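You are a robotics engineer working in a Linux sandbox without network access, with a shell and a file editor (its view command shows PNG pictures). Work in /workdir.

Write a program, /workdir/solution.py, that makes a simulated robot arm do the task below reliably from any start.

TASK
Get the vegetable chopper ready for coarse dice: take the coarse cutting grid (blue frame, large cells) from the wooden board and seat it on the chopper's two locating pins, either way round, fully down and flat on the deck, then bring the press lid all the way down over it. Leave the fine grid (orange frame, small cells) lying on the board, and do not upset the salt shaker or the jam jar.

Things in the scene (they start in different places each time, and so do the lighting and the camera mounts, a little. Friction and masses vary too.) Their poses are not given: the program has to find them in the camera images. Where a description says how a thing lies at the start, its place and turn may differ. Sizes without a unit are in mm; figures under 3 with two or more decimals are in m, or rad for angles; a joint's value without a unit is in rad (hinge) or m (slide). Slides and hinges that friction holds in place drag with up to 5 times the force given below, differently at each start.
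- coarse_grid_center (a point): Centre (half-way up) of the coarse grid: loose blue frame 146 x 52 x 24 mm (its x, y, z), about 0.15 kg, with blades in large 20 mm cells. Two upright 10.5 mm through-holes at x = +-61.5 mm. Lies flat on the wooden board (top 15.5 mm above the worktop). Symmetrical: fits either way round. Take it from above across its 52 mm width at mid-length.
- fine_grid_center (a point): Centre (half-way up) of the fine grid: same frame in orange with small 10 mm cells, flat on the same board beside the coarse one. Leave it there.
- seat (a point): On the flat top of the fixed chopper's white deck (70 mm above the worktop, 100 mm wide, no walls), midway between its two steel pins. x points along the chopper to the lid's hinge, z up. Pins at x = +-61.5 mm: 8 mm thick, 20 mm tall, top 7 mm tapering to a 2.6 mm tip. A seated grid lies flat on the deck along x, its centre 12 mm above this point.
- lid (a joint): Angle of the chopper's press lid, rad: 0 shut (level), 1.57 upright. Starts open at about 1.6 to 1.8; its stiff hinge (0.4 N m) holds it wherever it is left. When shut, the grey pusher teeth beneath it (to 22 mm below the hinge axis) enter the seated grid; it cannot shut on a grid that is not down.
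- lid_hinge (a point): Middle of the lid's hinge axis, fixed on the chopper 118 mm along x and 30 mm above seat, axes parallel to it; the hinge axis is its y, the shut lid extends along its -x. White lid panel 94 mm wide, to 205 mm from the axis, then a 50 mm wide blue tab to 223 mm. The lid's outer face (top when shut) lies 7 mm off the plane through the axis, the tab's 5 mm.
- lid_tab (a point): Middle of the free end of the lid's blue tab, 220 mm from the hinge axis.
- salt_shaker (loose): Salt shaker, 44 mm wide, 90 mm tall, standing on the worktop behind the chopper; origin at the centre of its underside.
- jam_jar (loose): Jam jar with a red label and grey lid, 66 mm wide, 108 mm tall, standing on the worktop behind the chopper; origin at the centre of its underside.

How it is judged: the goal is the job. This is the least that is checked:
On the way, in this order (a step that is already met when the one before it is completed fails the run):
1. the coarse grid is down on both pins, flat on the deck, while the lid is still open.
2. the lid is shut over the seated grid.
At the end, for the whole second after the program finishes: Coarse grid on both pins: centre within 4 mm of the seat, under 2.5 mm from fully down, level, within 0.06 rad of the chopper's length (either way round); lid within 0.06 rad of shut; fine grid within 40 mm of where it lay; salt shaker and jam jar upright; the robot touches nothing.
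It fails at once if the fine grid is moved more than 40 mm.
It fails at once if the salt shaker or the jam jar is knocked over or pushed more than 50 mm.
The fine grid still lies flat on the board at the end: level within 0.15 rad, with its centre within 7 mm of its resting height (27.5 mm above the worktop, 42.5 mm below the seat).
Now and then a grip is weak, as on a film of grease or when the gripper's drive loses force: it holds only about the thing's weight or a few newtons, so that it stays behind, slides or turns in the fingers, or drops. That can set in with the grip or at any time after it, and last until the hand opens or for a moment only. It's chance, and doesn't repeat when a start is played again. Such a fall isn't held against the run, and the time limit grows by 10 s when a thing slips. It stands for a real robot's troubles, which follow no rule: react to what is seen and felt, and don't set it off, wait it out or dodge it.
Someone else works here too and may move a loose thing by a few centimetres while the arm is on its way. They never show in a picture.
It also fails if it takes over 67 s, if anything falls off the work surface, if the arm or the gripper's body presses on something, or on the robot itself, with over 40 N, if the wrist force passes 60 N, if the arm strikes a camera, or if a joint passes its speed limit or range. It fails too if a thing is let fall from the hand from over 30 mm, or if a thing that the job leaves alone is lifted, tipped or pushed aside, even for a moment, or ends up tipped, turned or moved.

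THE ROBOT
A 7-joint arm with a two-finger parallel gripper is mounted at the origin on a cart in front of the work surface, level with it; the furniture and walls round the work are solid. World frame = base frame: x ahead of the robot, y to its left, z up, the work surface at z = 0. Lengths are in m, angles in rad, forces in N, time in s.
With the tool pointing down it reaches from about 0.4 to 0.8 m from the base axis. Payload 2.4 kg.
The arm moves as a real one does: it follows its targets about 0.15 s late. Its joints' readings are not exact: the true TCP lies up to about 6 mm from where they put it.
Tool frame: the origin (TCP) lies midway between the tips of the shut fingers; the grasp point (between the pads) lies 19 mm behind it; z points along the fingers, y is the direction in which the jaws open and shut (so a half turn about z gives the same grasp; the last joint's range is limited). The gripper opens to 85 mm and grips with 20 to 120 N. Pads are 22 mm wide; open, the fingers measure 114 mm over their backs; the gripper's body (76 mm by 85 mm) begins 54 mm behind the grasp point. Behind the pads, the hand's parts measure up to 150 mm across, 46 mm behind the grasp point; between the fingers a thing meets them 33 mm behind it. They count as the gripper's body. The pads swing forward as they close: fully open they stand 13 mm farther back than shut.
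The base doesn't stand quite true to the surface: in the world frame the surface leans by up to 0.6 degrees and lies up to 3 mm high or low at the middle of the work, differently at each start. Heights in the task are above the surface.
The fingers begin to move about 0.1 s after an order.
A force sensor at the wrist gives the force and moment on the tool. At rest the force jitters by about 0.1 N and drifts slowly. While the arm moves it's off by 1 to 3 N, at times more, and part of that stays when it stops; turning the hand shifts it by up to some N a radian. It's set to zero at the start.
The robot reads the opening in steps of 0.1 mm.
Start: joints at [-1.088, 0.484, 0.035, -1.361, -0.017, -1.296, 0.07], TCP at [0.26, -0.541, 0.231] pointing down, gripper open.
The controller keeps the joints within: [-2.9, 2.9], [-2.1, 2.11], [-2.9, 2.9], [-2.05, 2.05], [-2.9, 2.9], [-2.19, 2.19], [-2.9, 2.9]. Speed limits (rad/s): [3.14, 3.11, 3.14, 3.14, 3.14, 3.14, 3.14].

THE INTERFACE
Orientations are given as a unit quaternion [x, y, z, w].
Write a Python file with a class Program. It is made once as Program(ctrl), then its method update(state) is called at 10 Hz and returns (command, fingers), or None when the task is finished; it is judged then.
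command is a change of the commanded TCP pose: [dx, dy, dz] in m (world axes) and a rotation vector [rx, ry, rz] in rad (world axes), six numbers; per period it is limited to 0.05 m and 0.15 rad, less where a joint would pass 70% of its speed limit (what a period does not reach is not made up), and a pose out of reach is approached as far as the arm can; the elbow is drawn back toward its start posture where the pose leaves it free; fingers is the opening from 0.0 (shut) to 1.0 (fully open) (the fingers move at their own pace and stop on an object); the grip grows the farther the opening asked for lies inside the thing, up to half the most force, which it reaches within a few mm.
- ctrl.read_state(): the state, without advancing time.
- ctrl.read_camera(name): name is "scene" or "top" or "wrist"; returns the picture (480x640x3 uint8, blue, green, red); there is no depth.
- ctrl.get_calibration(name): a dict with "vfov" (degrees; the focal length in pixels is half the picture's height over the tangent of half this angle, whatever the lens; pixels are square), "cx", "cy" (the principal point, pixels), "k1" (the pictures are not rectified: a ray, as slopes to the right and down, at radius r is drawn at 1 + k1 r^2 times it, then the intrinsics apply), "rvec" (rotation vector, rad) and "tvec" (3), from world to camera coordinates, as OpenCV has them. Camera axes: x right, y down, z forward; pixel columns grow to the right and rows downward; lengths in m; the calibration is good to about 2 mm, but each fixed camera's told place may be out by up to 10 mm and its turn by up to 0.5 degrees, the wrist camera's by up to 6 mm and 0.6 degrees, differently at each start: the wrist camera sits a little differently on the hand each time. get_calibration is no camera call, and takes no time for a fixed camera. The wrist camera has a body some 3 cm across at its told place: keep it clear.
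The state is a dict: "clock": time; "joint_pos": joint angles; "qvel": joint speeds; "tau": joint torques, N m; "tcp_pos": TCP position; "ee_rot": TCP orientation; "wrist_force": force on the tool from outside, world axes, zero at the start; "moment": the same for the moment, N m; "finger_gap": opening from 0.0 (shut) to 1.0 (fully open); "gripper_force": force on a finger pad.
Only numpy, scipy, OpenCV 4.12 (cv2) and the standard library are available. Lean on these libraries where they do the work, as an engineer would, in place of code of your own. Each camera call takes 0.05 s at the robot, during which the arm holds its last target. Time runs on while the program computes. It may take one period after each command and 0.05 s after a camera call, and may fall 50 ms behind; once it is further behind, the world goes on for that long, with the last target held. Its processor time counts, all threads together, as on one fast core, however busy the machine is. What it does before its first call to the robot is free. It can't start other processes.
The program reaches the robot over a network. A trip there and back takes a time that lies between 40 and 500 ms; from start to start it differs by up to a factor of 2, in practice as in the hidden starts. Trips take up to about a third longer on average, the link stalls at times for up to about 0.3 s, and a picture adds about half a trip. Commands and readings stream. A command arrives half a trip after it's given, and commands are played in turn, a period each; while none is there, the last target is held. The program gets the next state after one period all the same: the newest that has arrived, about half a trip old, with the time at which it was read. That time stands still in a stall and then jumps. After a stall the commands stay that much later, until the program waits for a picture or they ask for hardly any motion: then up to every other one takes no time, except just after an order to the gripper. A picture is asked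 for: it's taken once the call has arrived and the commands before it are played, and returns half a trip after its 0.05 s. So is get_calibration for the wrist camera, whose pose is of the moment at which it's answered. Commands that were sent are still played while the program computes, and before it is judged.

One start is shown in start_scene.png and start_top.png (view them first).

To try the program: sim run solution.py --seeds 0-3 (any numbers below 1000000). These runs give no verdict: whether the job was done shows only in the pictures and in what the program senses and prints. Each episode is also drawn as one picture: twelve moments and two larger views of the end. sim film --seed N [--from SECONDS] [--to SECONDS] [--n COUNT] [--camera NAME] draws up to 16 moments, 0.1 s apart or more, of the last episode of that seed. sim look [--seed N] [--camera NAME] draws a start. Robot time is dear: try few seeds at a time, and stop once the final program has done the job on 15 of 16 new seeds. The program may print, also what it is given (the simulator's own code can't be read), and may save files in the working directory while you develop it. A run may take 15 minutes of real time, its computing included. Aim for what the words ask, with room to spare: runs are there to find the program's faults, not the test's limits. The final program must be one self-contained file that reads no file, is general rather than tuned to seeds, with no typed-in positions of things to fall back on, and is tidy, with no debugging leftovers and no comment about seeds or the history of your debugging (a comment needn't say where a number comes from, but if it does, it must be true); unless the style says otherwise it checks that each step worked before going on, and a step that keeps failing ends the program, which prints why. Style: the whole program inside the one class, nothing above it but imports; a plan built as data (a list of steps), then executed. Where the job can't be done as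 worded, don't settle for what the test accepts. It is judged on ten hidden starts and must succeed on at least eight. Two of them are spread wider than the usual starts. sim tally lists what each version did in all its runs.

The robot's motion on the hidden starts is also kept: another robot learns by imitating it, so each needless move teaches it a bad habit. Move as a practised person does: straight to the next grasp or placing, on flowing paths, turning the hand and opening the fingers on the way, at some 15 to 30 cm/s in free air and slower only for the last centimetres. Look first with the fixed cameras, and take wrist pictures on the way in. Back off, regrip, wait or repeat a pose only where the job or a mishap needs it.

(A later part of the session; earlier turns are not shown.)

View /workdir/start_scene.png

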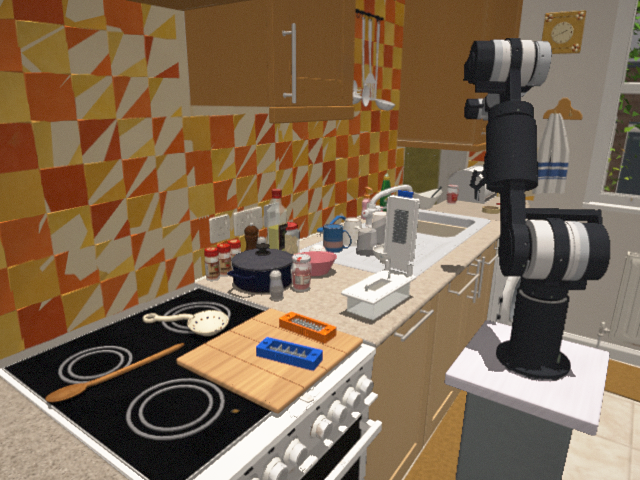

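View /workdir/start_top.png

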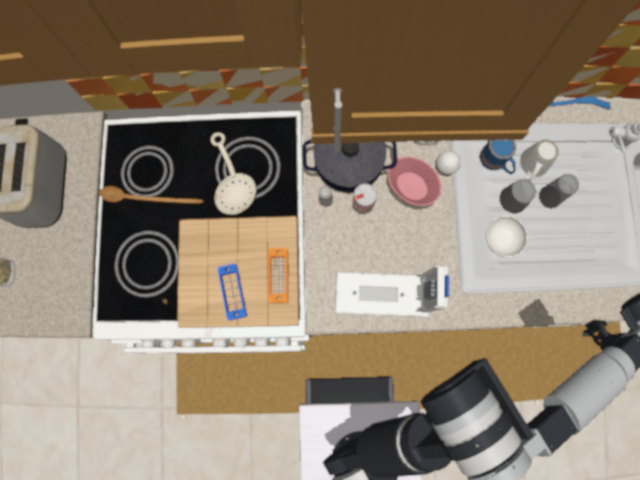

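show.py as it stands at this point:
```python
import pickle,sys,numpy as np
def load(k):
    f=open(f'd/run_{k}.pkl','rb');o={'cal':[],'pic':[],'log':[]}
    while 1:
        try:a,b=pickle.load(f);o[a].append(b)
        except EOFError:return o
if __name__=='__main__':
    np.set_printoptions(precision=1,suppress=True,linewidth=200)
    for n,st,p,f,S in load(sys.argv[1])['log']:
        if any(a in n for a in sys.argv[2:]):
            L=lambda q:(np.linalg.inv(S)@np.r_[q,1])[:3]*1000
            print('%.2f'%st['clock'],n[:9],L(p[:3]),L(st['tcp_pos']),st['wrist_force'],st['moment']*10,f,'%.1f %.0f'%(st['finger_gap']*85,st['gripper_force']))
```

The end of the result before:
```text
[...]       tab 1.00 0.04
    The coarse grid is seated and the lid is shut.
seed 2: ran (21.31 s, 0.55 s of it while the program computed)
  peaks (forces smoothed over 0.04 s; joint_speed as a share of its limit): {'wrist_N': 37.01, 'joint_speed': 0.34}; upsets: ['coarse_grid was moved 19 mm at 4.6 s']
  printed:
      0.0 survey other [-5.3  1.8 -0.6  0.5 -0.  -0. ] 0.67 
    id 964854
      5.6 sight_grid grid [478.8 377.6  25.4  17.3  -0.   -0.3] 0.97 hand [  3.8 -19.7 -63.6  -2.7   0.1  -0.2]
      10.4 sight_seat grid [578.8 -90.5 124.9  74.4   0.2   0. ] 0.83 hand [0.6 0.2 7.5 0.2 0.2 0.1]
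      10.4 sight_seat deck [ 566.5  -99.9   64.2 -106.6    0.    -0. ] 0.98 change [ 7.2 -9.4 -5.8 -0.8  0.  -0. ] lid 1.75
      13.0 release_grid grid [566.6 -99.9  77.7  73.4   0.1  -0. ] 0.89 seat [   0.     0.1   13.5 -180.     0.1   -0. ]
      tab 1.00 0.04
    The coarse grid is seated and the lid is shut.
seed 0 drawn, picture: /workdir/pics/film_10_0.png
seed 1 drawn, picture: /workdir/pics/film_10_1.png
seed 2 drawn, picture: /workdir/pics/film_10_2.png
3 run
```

```bash
cd /workdir; python3 show.py 892879 grasp lower release shut withdraw; python3 show.py 964854 lower shut withdraw
```

View /workdir/pics/film_10_2.png

```text
5.33 grasp_gri [-419.9 -164.5   14.4] [-419.9 -163.8   19. ] [-0.4  0.  -0.5] [0.  0.1 0. ] 0.85 84.9 0
5.77 grasp_gri [-417.4 -166.1    4.8] [-420.9 -163.9   17.8] [-0.4 -0.1 -0.2] [-0.   0.1  0. ] 0.85 84.9 0
5.85 grasp_gri [-415.5 -167.4   -8.3] [-421.  -163.9   17.5] [-0.4 -0.  -0.1] [0.  0.1 0.1] 0.85 84.4 0
5.96 grasp_gri [-415.1 -167.6  -19.3] [-421.4 -163.5   15.6] [-0.1  0.2  0.5] [ 0.  -0.1  0. ] 0.85 72.6 0
6.07 grasp_gri [-415.1 -167.6  -28.1] [-419.2 -164.8    7.4] [-0.4  0.5  0.8] [-0.   0.1  0. ] 0.85 72.3 0
6.16 grasp_gri [-415.1 -167.6  -35.3] [-416.6 -166.5   -3.7] [-1.  -0.   0.2] [-0.1  0.2  0.1] 0.85 72.3 0
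6.25 grasp_gri [-415.1 -167.6  -41.6] [-415.2 -167.5  -14.6] [-1.1 -0.2 -0.1] [-0.1  0.3  0.1] 0.85 72.3 0
6.35 grasp_gri [-415.1 -167.6  -47.1] [-415.  -167.7  -24.4] [-0.7 -0.1  0.2] [-0.   0.1  0. ] 0.85 72.3 0
6.46 grasp_gri [-415.1 -167.6  -50.3] [-415.1 -167.7  -32.9] [-0.6 -0.1 -0.3] [-0.1  0.1  0.1] 0.85 72.3 0
6.56 grasp_gri [-415.1 -167.6  -50.3] [-415.2 -167.6  -39.3] [-1.1 -0.6 -0.3] [-0.   0.2  0.1] 0.85 72.3 0
6.66 grasp_gri [-415.1 -167.6  -50.3] [-415.1 -167.6  -44.9] [-0.1  0.2 -0.1] [-0.   0.1  0.1] 0.45 72.3 0
6.76 grasp_gri [-415.1 -167.6  -50.3] [-414.8 -167.8  -48.8] [-0.6  0.  -0.1] [0.  0.2 0.1] 0.45 72.3 0
6.86 grasp_gri [-415.1 -167.6  -50.3] [-414.  -168.2  -50.5] [-0.8 -0.  -0.3] [-0.   0.2  0.1] 0.45 71.7 0
6.95 grasp_gri [-415.1 -167.6  -50.3] [-414.1 -168.2  -50.6] [-0.8  0.1  0.1] [-0.   0.2  0.1] 0.45 59.4 0
9.85 lower_ont [-8.2  6.7 46.1] [-11.3   8.4  50.4] [-0.7 -1.3 -1.5] [-0.7  0.3  0.1] 0.45 50.6 65
10.28 lower_ont [-4.   3.4 41. ] [-10.2   8.   48.4] [-0.8 -1.2 -1.6] [-0.4  0.2  0.2] 0.45 50.6 65
10.38 lower_ont [-0.5  0.7 35.4] [-10.2   8.3  48.3] [-0.9 -1.1 -1.6] [-0.3  0.4  0.2] 0.45 50.6 65
10.48 lower_ont [ 0.2  0.1 29.8] [-8.9  8.4 47.2] [-0.1 -0.9 -1.3] [-0.2 -0.1  0.1] 0.45 50.6 65
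10.57 lower_ont [ 0.2  0.1 25.9] [-6.2  6.  43.8] [-0.7 -1.4 -1.4] [-0.3  0.1  0.2] 0.45 50.6 65
10.67 lower_ont [ 0.2  0.1 23.3] [-2.3  2.4 38.3] [-0.7 -1.6 -1.2] [-0.6  0.6  0.1] 0.45 50.6 65
10.78 lower_ont [ 0.2  0.1 21.4] [-0.1  0.5 32.4] [-1.4 -1.5 -1.6] [-0.5  0.5  0.1] 0.45 50.6 65
10.88 lower_ont [ 0.2  0.1 19.5] [ 0.3  0.2 27.8] [-1.  -1.3 -1.9] [-0.3  0.5  0.1] 0.45 50.6 65
10.98 lower_ont [ 0.2  0.1 17.4] [ 0.2  0.2 24.3] [-0.6 -1.2 -2. ] [-0.4  0.3  0.1] 0.45 50.6 65
11.07 lower_ont [ 0.2  0.1 15.2] [ 0.2  0.2 22.3] [-1.  -1.1 -2.1] [-0.4  0.3  0.2] 0.45 50.6 65
11.18 lower_ont [ 0.2  0.1 12.6] [ 0.2  0.2 20.4] [-1.3 -1.2 -2. ] [-0.5  0.4  0.2] 0.45 50.6 65
11.27 lower_ont [ 0.2  0.1 10.1] [ 0.2  0.2 18.6] [-1.1 -1.1 -1.7] [-0.5  0.4  0.2] 0.45 50.6 65
11.38 lower_ont [0.2 0.1 7.9] [ 0.2  0.2 16.2] [-1.  -1.4 -1.9] [-0.4  0.4  0.1] 0.45 50.6 65
11.46 lower_ont [0.2 0.1 6.2] [ 0.2  0.2 14.2] [-0.6 -1.3 -1.9] [-0.5  0.3  0.1] 0.45 50.6 65
11.57 lower_ont [0.2 0.1 5. ] [ 0.3  0.1 11.2] [-0.8 -1.1 -1.7] [-0.4  0.3  0.1] 0.45 50.6 65
11.68 lower_ont [0.2 0.1 4. ] [0.3 0.1 8.9] [-0.9 -1.5 -1.6] [-0.4  0.4  0.1] 0.45 50.6 65
11.78 lower_ont [0.2 0.1 3.1] [0.3 0.1 7. ] [-0.7 -1.2 -1.6] [-0.5  0.3  0.1] 0.45 50.6 65
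11.87 lower_ont [0.2 0.1 2.3] [0.3 0.1 5.7] [-1.  -1.3 -1.8] [-0.5  0.3  0.1] 0.45 50.6 65
11.97 lower_ont [0.2 0.1 4.7] [0.2 0.1 4.7] [-1.2  0.2  9.4] [ 0.6  4.8 -0.2] 0.45 50.6 66
12.07 release_g [0.2 0.1 4.7] [0.2 0.1 4.7] [-1.8  1.1 20. ] [ 3.1  7.8 -0.8] 0.85 50.6 67
12.17 release_g [0.2 0.1 4.7] [0.2 0.1 4.7] [-3.3  1.2 22.4] [ 3.9 11.1 -0.7] 0.85 50.6 68
12.28 release_g [0.2 0.1 4.7] [0.2 0.1 4.8] [-0.3 -0.2  8.6] [ 0.2  2.5 -0.6] 0.85 50.6 66
12.38 release_g [0.2 0.1 4.7] [ 0.4 -0.3  4.5] [-0.5 -1.  -0.1] [-0.4  0.1  0.2] 0.85 63.5 0
12.47 shut_lid [0.2 0.1 8.2] [ 0.5 -0.5  4.2] [-1.  -1.   0.1] [-0.4  0.3  0.1] 0.85 72.2 0
12.77 shut_lid [ 0.2  0.1 18.6] [ 0.4 -0.   4.6] [-0.7 -1.1 -0. ] [-0.4  0.3  0.1] 0.85 72.3 0
12.86 shut_lid [ 0.2  0.  35.7] [ 0.3 -0.2  4.7] [-0.8 -1.1 -0.2] [-0.4  0.2  0.1] 0.85 72.3 0
12.97 shut_lid [ 0.2  0.  55.9] [ 0.5 -0.9  6.7] [-0.6 -1.3 -0.3] [-0.5  0.4  0.2] 0.85 72.3 0
13.07 shut_lid [ 0.2 -0.  76.8] [ 0.7 -1.  15. ] [-0.5 -0.8 -0.8] [-0.4  0.2  0.2] 0.0 72.3 0
13.17 shut_lid [ 0.2 -0.  98.8] [ 0.5 -0.4 29.5] [-1.1 -1.1 -0. ] [-0.4  0.3  0.2] 0.0 72.3 0
13.28 shut_lid [  1.1   0.  122.6] [ 0.3 -0.1 49.1] [-1.1 -0.8 -1.2] [-0.5  0.2  0.1] 0.0 71.7 0
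13.36 shut_lid [  6.3   0.1 147.9] [ 0.1 -0.  65.9] [-0.3 -1.2 -0.5] [-0.4  0.3  0.1] 0.0 60.5 0
13.47 shut_lid [ 14.7   0.1 173.7] [-0.2 -0.  89.1] [-1.4 -0.8  0.2] [-0.5  0.3  0.1] 0.0 44.4 0
13.57 shut_lid [ 25.    0.1 199.3] [  0.3  -0.  112.1] [-1.2 -0.8 -0.6] [-0.5  0.2  0.1] 0.0 29.2 0
13.66 shut_lid [ 36.9   0.  224.3] [  2.5  -0.  134.6] [-0.8 -0.9 -0.2] [-0.2  0.2  0.1] 0.0 15.4 0
13.77 shut_lid [ 52.6   0.  246.9] [  9.3   0.  162.2] [-1.2 -1.   0.9] [-0.3  0.2  0.1] 0.0 0.5 0
13.87 shut_lid [ 71.1   0.  263.1] [ 18.5   0.1 187.8] [-1.4 -1.   0.1] [-0.3  0.2  0.1] 0.0 0.0 0
13.97 shut_lid [ 91.3   0.  272.2] [ 29.8   0.2 213. ] [-1.5 -0.8  1.1] [-0.2  0.2  0.2] 0.0 0.0 0
14.07 shut_lid [114.    0.  274.7] [ 43.9   0.5 236.4] [-0.6 -0.1  1. ] [-0.2  0.1  0.1] 0.0 0.0 0
14.18 shut_lid [136.4  -0.  272.8] [ 62.8   0.8 256.6] [-1.  -0.4  0.8] [-0.2  0.2  0.1] 0.0 0.0 0
14.27 shut_lid [154.1   0.  267.1] [ 81.1   0.9 267.6] [-1.  -1.7  0.4] [-0.3  0.3  0.1] 0.0 0.0 0
14.36 shut_lid [163.4  -0.  258.4] [100.7   0.8 273.4] [-0.9 -1.2  0.4] [-0.2  0.2  0.1] 0.0 0.0 0
14.47 shut_lid [166.4  -0.  246.6] [126.4   0.3 274.4] [-0.8 -1.3  0.6] [-0.6  0.2  0.1] 0.0 0.0 0
14.57 shut_lid [166.    0.  235.2] [144.    0.4 271.4] [-0.9 -2.1  0.6] [-0.9  0.4  0.1] 0.0 0.0 0
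14.67 shut_lid [162.1   0.  227.5] [157.1   0.9 264.5] [-1.1 -1.8  0.7] [-0.8  0.5  0.1] 0.0 0.0 0
14.77 shut_lid [154.8   0.  225.3] [163.2   0.5 253.1] [-0.9 -1.2  0.7] [-0.6  0.4  0.2] 0.0 0.0 0
14.87 shut_lid [146.6  -0.  224.8] [164.9  -0.1 241. ] [-1.2 -1.6 -1. ] [-0.6  0.3  0.1] 0.0 0.0 0
14.96 shut_lid [137.8  -0.  224.6] [164.3  -0.7 232.3] [-1.4 -1.6 -0.2] [-0.7  0.5  0.1] 0.0 0.0 0
15.06 shut_lid [127.6  -0.  224.6] [158.8  -0.7 227.1] [-1.2 -1.2 -0. ] [-0.6  0.4  0.1] 0.0 0.0 0
15.17 shut_lid [115.5   0.  224.2] [150.   -0.1 224.7] [-1.3 -0.9 -0.2] [-0.5  0.3  0.1] 0.0 0.0 0
15.27 shut_lid [100.8   0.  222.6] [142.2   0.1 224.7] [-2.7 -6.4  0.9] [-9.4  3.5  0.1] 0.0 0.0 3
15.37 shut_lid [ 83.6   0.  219.3] [133.5   0.1 225. ] [-2.7 -6.5  1.9] [-9.4  3.7  0.1] 0.0 0.0 3
15.46 shut_lid [ 65.2   0.  213.9] [123.2   0.2 224.9] [-2.8 -5.5  3.5] [-8.9  4.2  0.2] 0.0 -0.0 3
15.57 shut_lid [ 46.8   0.  206.5] [108.5   0.3 223.9] [-3.  -5.8  4.5] [-7.8  4.7  0.2] 0.0 -0.0 3
15.66 shut_lid [ 29.3   0.  197.2] [ 93.8   0.3 221.7] [-2.6 -5.2  5. ] [-6.5  4.9  0.3] 0.0 -0.0 3
15.77 shut_lid [ 12.8  -0.  186.2] [ 74.5   0.4 217.3] [-2.8 -5.4  1.7] [-8.2  4.4  0.2] 0.0 -0.0 2
15.87 shut_lid [ -2.5   0.  173.5] [ 56.4   0.4 211. ] [-2.  -4.9  1.3] [-8.4  3.3  0.1] 0.0 -0.0 2
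15.97 shut_lid [-16.4   0.  159.4] [ 38.5   0.5 202.7] [-2.3 -4.7  1.7] [-7.6  3.2  0.1] 0.0 -0.0 2
16.07 shut_lid [-28.8   0.  144. ] [ 21.3   0.5 192.6] [-1.8 -5.1  2.7] [-6.9  3.   0.1] 0.0 -0.0 2
16.17 shut_lid [-39.5   0.  127.5] [  5.3   0.6 180.8] [-2.3 -4.6  3. ] [-6.2  2.8  0.1] 0.0 -0.0 2
16.27 shut_lid [-47.7   0.  111.4] [-10.6   0.6 166.2] [-1.9 -4.4  3. ] [-5.6  2.7  0.2] 0.0 -0.0 2
16.37 shut_lid [-53.4   0.   96.9] [-22.6   0.6 152.6] [-2.  -4.6  3.3] [-5.3  2.6  0.1] 0.0 -0.0 2
16.40 shut_lid [-57.5   0.   84.1] [-26.7   0.6 147.4] [-2.9 -4.2  3.6] [-5.2  2.5  0.1] 0.0 -0.0 2
16.57 shut_lid [-60.6   0.   73.1] [-43.2   0.5 121.4] [ 0.3 -3.7  2.3] [-6.2 -2.2 -0.1] 0.0 0.0 2
16.67 shut_lid [-62.9   0.   63.9] [-47.9   0.6 111.6] [-1.7 -3.2  4.3] [-4.4  1.6  0.2] 0.0 -0.0 2
16.76 shut_lid [-64.2   0.   56.7] [-52.4   0.6 100.8] [-1.8 -1.4  4.4] [-1.2  1.5  0.2] 0.0 -0.0 2
16.87 shut_lid [-64.9   0.   51.4] [-57.3   0.5  86.5] [ 0.1 -2.9  3.9] [-3.2 -1.   0. ] 0.0 -0.0 2
16.97 shut_lid [-65.3   0.   47.6] [-60.5   0.3  74.8] [-0.1 -6.   3.1] [-8.9 -1.9 -0.1] 0.0 0.0 2
17.07 shut_lid [-65.5   0.   44.9] [-62.6   0.3  64.7] [ 0.5 -5.1  3.7] [-7.5 -2.  -0.1] 0.0 0.0 2
17.17 shut_lid [-65.7   0.   42.9] [-63.6   0.3  58. ] [ 0.1 -5.   3.8] [-7.9 -1.9 -0.1] 0.0 0.0 2
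17.27 shut_lid [-65.8   0.   41.4] [-64.3   0.3  52.2] [ 0.4 -5.6  3.5] [-8.5 -1.9 -0.1] 0.0 0.0 2
17.37 shut_lid [-65.8   0.   40.2] [-64.8   0.1  48.6] [-0.  -5.5  3.4] [-8.3 -1.5 -0. ] 0.0 0.0 2
17.47 shut_lid [-65.9   0.   39.2] [-65.2   0.   45.6] [-0.1 -5.7  3.5] [-8.4 -1.1 -0. ] 0.0 -0.0 2
17.57 shut_lid [-65.9   0.   38.2] [-65.4  -0.   43.5] [-0.5 -5.   3. ] [-8.3 -0.8  0. ] 0.0 -0.0 2
17.66 shut_lid [-65.9   0.   37.3] [-65.6  -0.   42. ] [-0.7 -5.3  3.6] [-8.4 -0.5  0. ] 0.0 -0.0 2
17.77 shut_lid [-66.    0.   36.4] [-65.6  -0.   40.6] [-0.9 -5.5  3.7] [-8.8 -0.2  0.1] 0.0 -0.0 2
17.87 shut_lid [-66.    0.   35.6] [-65.7  -0.   40. ] [-2.5 -4.4 18.3] [-6.5  3.3  0.1] 0.0 -0.0 9
17.95 shut_lid [-65.7   0.   39.9] [-65.7   0.   39.9] [-4.  -4.1 23.1] [-6.5  6.2  0.2] 0.0 0.0 12
18.07 withdraw [-65.7   0.   43.3] [-65.7   0.1  39.8] [-6.  -3.4 34. ] [-5.1 10.1  0.2] 0.0 0.0 17
18.17 withdraw [-65.7  -0.   53.2] [-65.7   0.1  39.7] [-8.  -3.1 40.6] [-4.5 14.   0.1] 0.0 0.0 20
18.26 withdraw [-65.6  -0.   69.9] [-65.7   0.1  39.7] [-8.  -3.4 35.6] [-4.8 14.1  0.1] 0.0 0.0 18
18.36 withdraw [-65.6  -0.1  86.6] [-65.6  -0.   40. ] [-1.5 -4.8 11.1] [-7.6  1.6  0.1] 0.0 0.0 5
18.38 withdraw [-65.6  -0.   40.1] [-65.6  -0.   40.1] [-0.1 -5.   6.5] [-8.1 -1.3  0.1] 0.0 -0.0 3
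18.57 withdraw [-65.6  -0.   40.1] [-66.3  -2.6  52.3] [-1.3 -0.9 -0.4] [-0.4  0.2  0.2] 0.0 0.0 0
18.67 withdraw [-65.6  -0.   40.1] [-66.5  -1.4  66.9] [-0.9 -1.4 -0.6] [-0.4  0.2  0.2] 0.0 0.0 0
10.18 lower_ont [-10.2   7.7  49.6] [-13.6   8.6  53.7] [-0.1  0.5 -2.1] [ 0.1 -0.1  0.1] 0.45 50.4 64
10.57 lower_ont [-5.6  4.5 44.4] [-12.2   9.2  52.7] [-0.2  0.2 -2.1] [-0. -0.  0.] 0.45 50.4 64
10.67 lower_ont [-1.5  1.6 38.9] [-12.2   9.4  52.6] [-0.1  0.4 -2.2] [0.  0.  0.1] 0.45 50.4 64
10.77 lower_ont [ 0.6  0.2 33.2] [-10.8   9.5  51.4] [ 0.5  0.1 -1.5] [-0.  -0.5  0.1] 0.45 50.4 64
10.86 lower_ont [ 0.6  0.2 28.4] [-8.   6.4 47.2] [-0.4  0.2 -1.4] [ 0.1 -0.   0. ] 0.45 50.4 64
10.97 lower_ont [ 0.6  0.2 25.4] [-3.7  2.6 41. ] [-0.5  0.4 -1.9] [-0.2  0.2 -0. ] 0.45 50.4 64
11.06 lower_ont [ 0.6  0.2 23.3] [-0.9  0.8 35.9] [-0.5 -0.  -1.8] [-0.2  0.2  0. ] 0.45 50.4 64
11.16 lower_ont [ 0.6  0.2 21.3] [ 0.6  0.3 31. ] [-0.3  0.5 -1.9] [-0.1  0.   0.1] 0.45 50.4 64
11.27 lower_ont [ 0.6  0.2 19.3] [ 1.5  0.3 27. ] [-0.2  0.1 -2. ] [-0.2 -0.   0. ] 0.45 50.4 64
11.37 lower_ont [ 0.6  0.2 17. ] [ 1.4  0.3 24.7] [-0.2 -0.1 -1.9] [-0.1 -0.  -0. ] 0.45 50.4 64
11.47 lower_ont [ 0.6  0.2 14.5] [ 1.1  0.4 22.7] [-0.2  0.1 -1.9] [-0.1 -0.1  0. ] 0.45 50.4 64
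11.57 lower_ont [ 0.6  0.2 11.9] [ 0.9  0.3 20.7] [-0.3  0.  -2.1] [-0. -0.  0.] 0.45 50.4 64
11.66 lower_ont [0.6 0.2 9.5] [ 0.7  0.3 18.7] [-0.3  0.3 -1.9] [-0.1  0.  -0. ] 0.45 50.4 64
11.76 lower_ont [0.6 0.2 7.7] [ 0.7  0.2 16.3] [ 0.1  0.4 -1.7] [-0.1  0.   0. ] 0.45 50.4 64
11.86 lower_ont [0.6 0.2 6.4] [ 0.6  0.2 13.7] [-0.   0.  -1.8] [-0.1  0.   0. ] 0.45 50.4 64
11.96 lower_ont [0.6 0.2 5.4] [ 0.6  0.1 11.2] [-0.2  0.2 -1.6] [-0.1  0.   0. ] 0.45 50.4 64
12.07 lower_ont [0.6 0.2 4.5] [0.7 0.1 9. ] [-0.   0.1 -2.1] [-0.2 -0.   0.1] 0.45 50.4 64
12.16 lower_ont [0.6 0.2 3.7] [0.7 0.1 7.6] [-0.2  0.3 -2.1] [-0.1 -0.1  0. ] 0.45 50.4 64
12.27 lower_ont [0.6 0.2 2.9] [0.7 0.2 6.4] [ 0.1 -0.  -1.8] [-0.1  0.  -0. ] 0.45 50.4 64
12.37 lower_ont [0.6 0.2 5.8] [0.6 0.2 5.8] [-0.6  1.4  7.1] [ 0.8  3.4 -0.4] 0.45 50.4 65
12.86 shut_lid [0.6 0.2 9.3] [ 0.8 -0.4  5.8] [-0.3  0.1 -0.1] [-0.1  0.   0. ] 0.85 72.2 0
13.14 shut_lid [ 0.6  0.2 19.6] [0.7 0.1 6.4] [-0.2  0.1  0. ] [-0.1  0.  -0. ] 0.85 72.3 0
13.24 shut_lid [ 0.6  0.2 36.8] [ 0.7 -0.1  6.5] [-0.3  0.2 -0.2] [-0. -0.  0.] 0.85 72.3 0
13.34 shut_lid [ 0.6  0.2 57. ] [ 0.8 -0.8  8.6] [-0.2  0.1 -1. ] [-0.1  0.1  0. ] 0.85 72.3 0
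13.44 shut_lid [ 0.5  0.2 77.9] [ 0.8 -0.9 17.3] [-0.3  0.4 -1.1] [-0.1  0.   0. ] 0.0 72.3 0
13.54 shut_lid [ 0.5  0.2 99.8] [ 0.8 -0.3 33.1] [-0.5  0.5 -0.6] [-0.1 -0.1  0. ] 0.0 72.3 0
13.63 shut_lid [  1.5   0.2 121.8] [ 0.7  0.3 50.8] [-0.1 -0.3  0. ] [-0.1 -0.   0.1] 0.0 71.7 0
13.73 shut_lid [  8.6   0.1 146.3] [ 0.6  0.5 71.4] [-0.3  0.  -0.3] [-0.1 -0.   0. ] 0.0 58.1 0
13.84 shut_lid [ 20.1   0.1 170.6] [ 0.7  0.6 94.7] [-0.1 -0.4 -0.2] [-0. -0. -0.] 0.0 41.8 0
13.94 shut_lid [ 34.1   0.1 194.3] [  1.3   0.4 116.9] [ 0.1  1.1 -0.2] [0.3 0.  0. ] 0.0 26.7 0
14.02 shut_lid [ 49.7   0.1 217.3] [  4.1   0.2 134.5] [-0.5  0.1 -0.3] [ 0.4 -0.   0. ] 0.0 15.4 0
14.13 shut_lid [ 67.7   0.  238.3] [ 14.6   0.4 162.9] [0.4 0.8 0.6] [0.1 0.  0. ] 0.0 0.3 0
14.23 shut_lid [ 88.5   0.  255.6] [ 27.4   0.5 186.9] [-0.6  0.6 -0.2] [ 0.1  0.1 -0. ] 0.0 0.0 0
14.33 shut_lid [111.5   0.  267.1] [ 42.5   0.5 210. ] [ 0.3  1.1 -0.3] [ 0.1  0.1 -0. ] 0.0 0.0 0
14.44 shut_lid [135.1   0.  271.5] [ 61.2   0.7 233.2] [0.  0.  0.9] [ 0.1  0.  -0. ] 0.0 0.0 0
14.53 shut_lid [158.2   0.  270.6] [ 79.4   0.9 250. ] [-0.8  0.2 -0.6] [ 0.1 -0.   0. ] 0.0 0.0 0
14.63 shut_lid [177.8   0.  265.9] [101.4   1.  264.1] [-0.7  0.7  1.1] [0.1 0.  0. ] 0.0 0.0 0
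14.73 shut_lid [189.3   0.  257.9] [124.2   0.9 272. ] [-0.4  0.4  1.2] [-0.1  0.1  0.1] 0.0 0.0 0
14.84 shut_lid [193.7   0.  247.1] [148.    0.8 273.3] [-0.4  0.2  0.1] [-0.1  0.1  0. ] 0.0 0.0 0
14.93 shut_lid [192.8   0.  235.1] [165.1   0.1 270.8] [-1.5  0.   0.5] [-0.4  0.2 -0. ] 0.0 0.0 0
15.03 shut_lid [186.9  -0.  227.6] [180.9   0.7 265.1] [-0.8 -1.   0.6] [-0.6  0.1 -0. ] 0.0 0.0 0
15.13 shut_lid [179.1   0.  224.6] [190.    0.7 254. ] [-0.4 -0.3  0.8] [-0.4  0.1  0. ] 0.0 0.0 0
15.24 shut_lid [171.1   0.  224. ] [191.5   0.  240.7] [-0.6  0.3 -0.3] [-0.1 -0.   0. ] 0.0 0.0 0
15.34 shut_lid [163.2   0.  224.1] [188.7  -0.6 231.5] [-0.4  0.1  0.1] [-0.2  0.1  0.1] 0.0 0.0 0
15.43 shut_lid [155.1   0.  224.3] [183.2  -0.7 226.4] [-0.4 -0.2 -0.1] [-0.3  0.   0. ] 0.0 0.0 0
15.53 shut_lid [146.7   0.  224.4] [175.   -0.4 224.4] [-0.5  0.  -0.5] [-0.  -0.1 -0. ] 0.0 0.0 0
15.63 shut_lid [137.7   0.  224.5] [168.3  -0.1 224.9] [-2.3 -4.8  2. ] [-8.   3.1 -0. ] 0.0 -0.0 3
15.74 shut_lid [127.5   0.  224.6] [160.4  -0.  226. ] [-2.6 -4.8  5.6] [-8.2  4.   0. ] 0.0 -0.0 3
15.83 shut_lid [115.3   0.  224.2] [153.1   0.1 226.5] [-2.8 -5.1  6.3] [-9.3  4.2  0. ] 0.0 -0.0 3
15.93 shut_lid [100.6   0.  222.6] [144.2   0.2 226.6] [-1.8 -4.8  5.9] [-8.9  3.4 -0.1] 0.0 -0.0 3
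16.03 shut_lid [ 83.4   0.  219.2] [134.3   0.3 226.6] [-2.1 -5.4  5.8] [-8.8  3.1 -0.1] 0.0 -0.0 3
16.13 shut_lid [ 64.9   0.  213.8] [122.8   0.3 226.3] [-2.6 -4.5  5.6] [-8.2  3.4  0. ] 0.0 -0.0 3
16.23 shut_lid [ 46.6   0.  206.4] [109.1   0.4 225.2] [-1.7 -4.7  6.4] [-7.2  3.6 -0. ] 0.0 -0.0 3
16.32 shut_lid [ 29.1   0.  197.1] [ 94.2   0.5 222.9] [-2.  -3.3  7.4] [-5.8  3.7  0.1] 0.0 -0.0 3
16.43 shut_lid [ 12.6   0.  186. ] [ 74.7   0.6 218.3] [-2.3 -2.6  6.4] [-4.6  3.5  0.2] 0.0 -0.0 3
16.53 shut_lid [ -2.6   0.  173.4] [ 56.5   0.6 212.2] [-1.8 -4.3  2.7] [-7.2  2.5 -0. ] 0.0 -0.0 2
16.63 shut_lid [-16.5   0.  159.3] [ 38.6   0.6 203.9] [-2.3 -2.7  3.4] [-5.8  2.8  0. ] 0.0 -0.0 2
16.74 shut_lid [-28.9   0.  143.8] [ 19.9   0.7 192.8] [-2.6 -2.5  4.7] [-4.   3.4  0.1] 0.0 -0.0 2
16.79 shut_lid [-39.6   0.  127.3] [ 11.7   0.7 186.9] [-2.2 -2.3  4.1] [-3.6  3.3  0. ] 0.0 -0.0 2
16.79 shut_lid [-47.8   0.  111.3] [ 11.7   0.7 186.9] [-2.2 -2.3  4.1] [-3.6  3.3  0. ] 0.0 -0.0 2
17.04 shut_lid [-53.4   0.   96.8] [-23.3   0.5 153.5] [ 1.2 -3.5  2. ] [-7.5 -2.5 -0.5] 0.0 -0.0 2
17.12 shut_lid [-57.5   0.   84. ] [-30.2   0.7 144.5] [-1.8 -4.1  1.9] [-8.6  2.4 -0.3] 0.0 -0.0 2
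17.19 shut_lid [-60.7   0.   73. ] [-36.2   0.6 135.6] [-1.8 -4.2  2.8] [-7.4  2.  -0.3] 0.0 -0.0 2
17.33 shut_lid [-62.9   0.   63.8] [-48.    0.6 113.8] [-0.4 -0.9  4.1] [-2.9  0.2 -0.1] 0.0 -0.0 2
17.43 shut_lid [-64.2   0.   56.6] [-53.6   0.6  99.9] [0.  2.9 4.9] [ 5.  -0.6  0.1] 0.0 -0.0 2
17.52 shut_lid [-64.9   0.   51.4] [-57.8   0.6  87.4] [0.7 2.9 5. ] [ 5.4 -1.8  0. ] 0.0 -0.0 2
17.63 shut_lid [-65.3   0.   47.6] [-61.3   0.5  73.9] [1.3 2.2 5.1] [ 5.  -3.2 -0. ] 0.0 -0.0 2
17.73 shut_lid [-65.5   0.   44.9] [-63.1   0.5  64.7] [1.8 2.4 4.2] [ 5.  -4.4 -0. ] 0.0 -0.0 2
17.83 shut_lid [-65.7   0.   42.9] [-64.3   0.5  57.6] [2.7 2.7 4.4] [ 4.7 -5.5 -0.2] 0.0 -0.0 2
17.94 shut_lid [-65.8   0.   41.4] [-65.    0.4  52.1] [2.3 0.5 4.1] [ 1.4 -4.9 -0.2] 0.0 -0.0 2
18.03 shut_lid [-65.8   0.   40.2] [-65.3   0.4  48.6] [ 2.5 -0.7  4.4] [-0.6 -5.5 -0.2] 0.0 -0.0 2
18.14 shut_lid [-65.9   0.   39.2] [-65.6   0.4  45.7] [3.  0.3 4.1] [ 0.2 -6.3 -0.3] 0.0 -0.0 2
18.24 shut_lid [-65.9   0.   38.2] [-65.7   0.4  43.8] [3.6 0.4 4.4] [ 0.  -6.8 -0.2] 0.0 -0.0 2
18.33 shut_lid [-65.9   0.   37.3] [-65.8   0.4  42.4] [3.5 0.2 4.2] [-0.1 -7.2 -0.2] 0.0 -0.0 2
18.44 shut_lid [-66.    0.   36.4] [-65.8   0.3  41. ] [3.6 0.1 4.5] [-0.2 -7.3 -0.1] 0.0 -0.0 2
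18.54 shut_lid [-66.    0.   35.6] [-65.8   0.3  40. ] [3.  0.3 9.2] [-0.  -6.6 -0. ] 0.0 -0.0 5
18.64 shut_lid [-66.    0.   34.7] [-65.8   0.3  39.9] [ 1.5  0.9 15. ] [ 1.  -3.3  0.1] 0.0 -0.0 7
18.73 shut_lid [-66.    0.   33.9] [-65.8   0.4  39.8] [-0.   1.3 21. ] [ 2.1 -0.3 -0. ] 0.0 -0.0 11
18.84 shut_lid [-65.8   0.4  39.7] [-65.8   0.4  39.7] [-1.7  1.7 27.2] [ 3.   2.9 -0. ] 0.0 -0.0 14
18.94 withdraw [-65.8   0.4  43.1] [-65.8   0.4  39.6] [-3.3  2.3 32.9] [ 3.9  5.8 -0. ] 0.0 -0.0 16
18.97 withdraw [-65.9   0.4  53.1] [-65.8   0.4  39.6] [-3.6  2.5 34.3] [4.1 6.5 0. ] 0.0 -0.0 17
18.97 withdraw [-65.9   0.4  69.7] [-65.8   0.4  39.6] [-3.6  2.5 34.3] [4.1 6.5 0. ] 0.0 -0.0 17
19.24 withdraw [-65.9   0.4  86.4] [-65.8   0.3  39.8] [ 1.2  0.8 15.4] [ 1.1 -2.8 -0.1] 0.0 -0.0 8
19.34 withdraw [-65.7  -0.2  40.1] [-65.7  -0.2  40.1] [ 2.3 -0.1  1.9] [-0.5 -4.1 -0. ] 0.0 -0.0 1
19.44 withdraw [-65.7  -0.2  40.1] [-64.9  -3.3  42.8] [-0.3  0.3 -1.4] [-0.   0.1  0. ] 0.0 0.0 0
19.54 withdraw [-65.7  -0.2  40.1] [-65.   -2.2  54.7] [-0.1  0.5 -0.8] [-0.  0. -0.] 0.0 0.0 0
```

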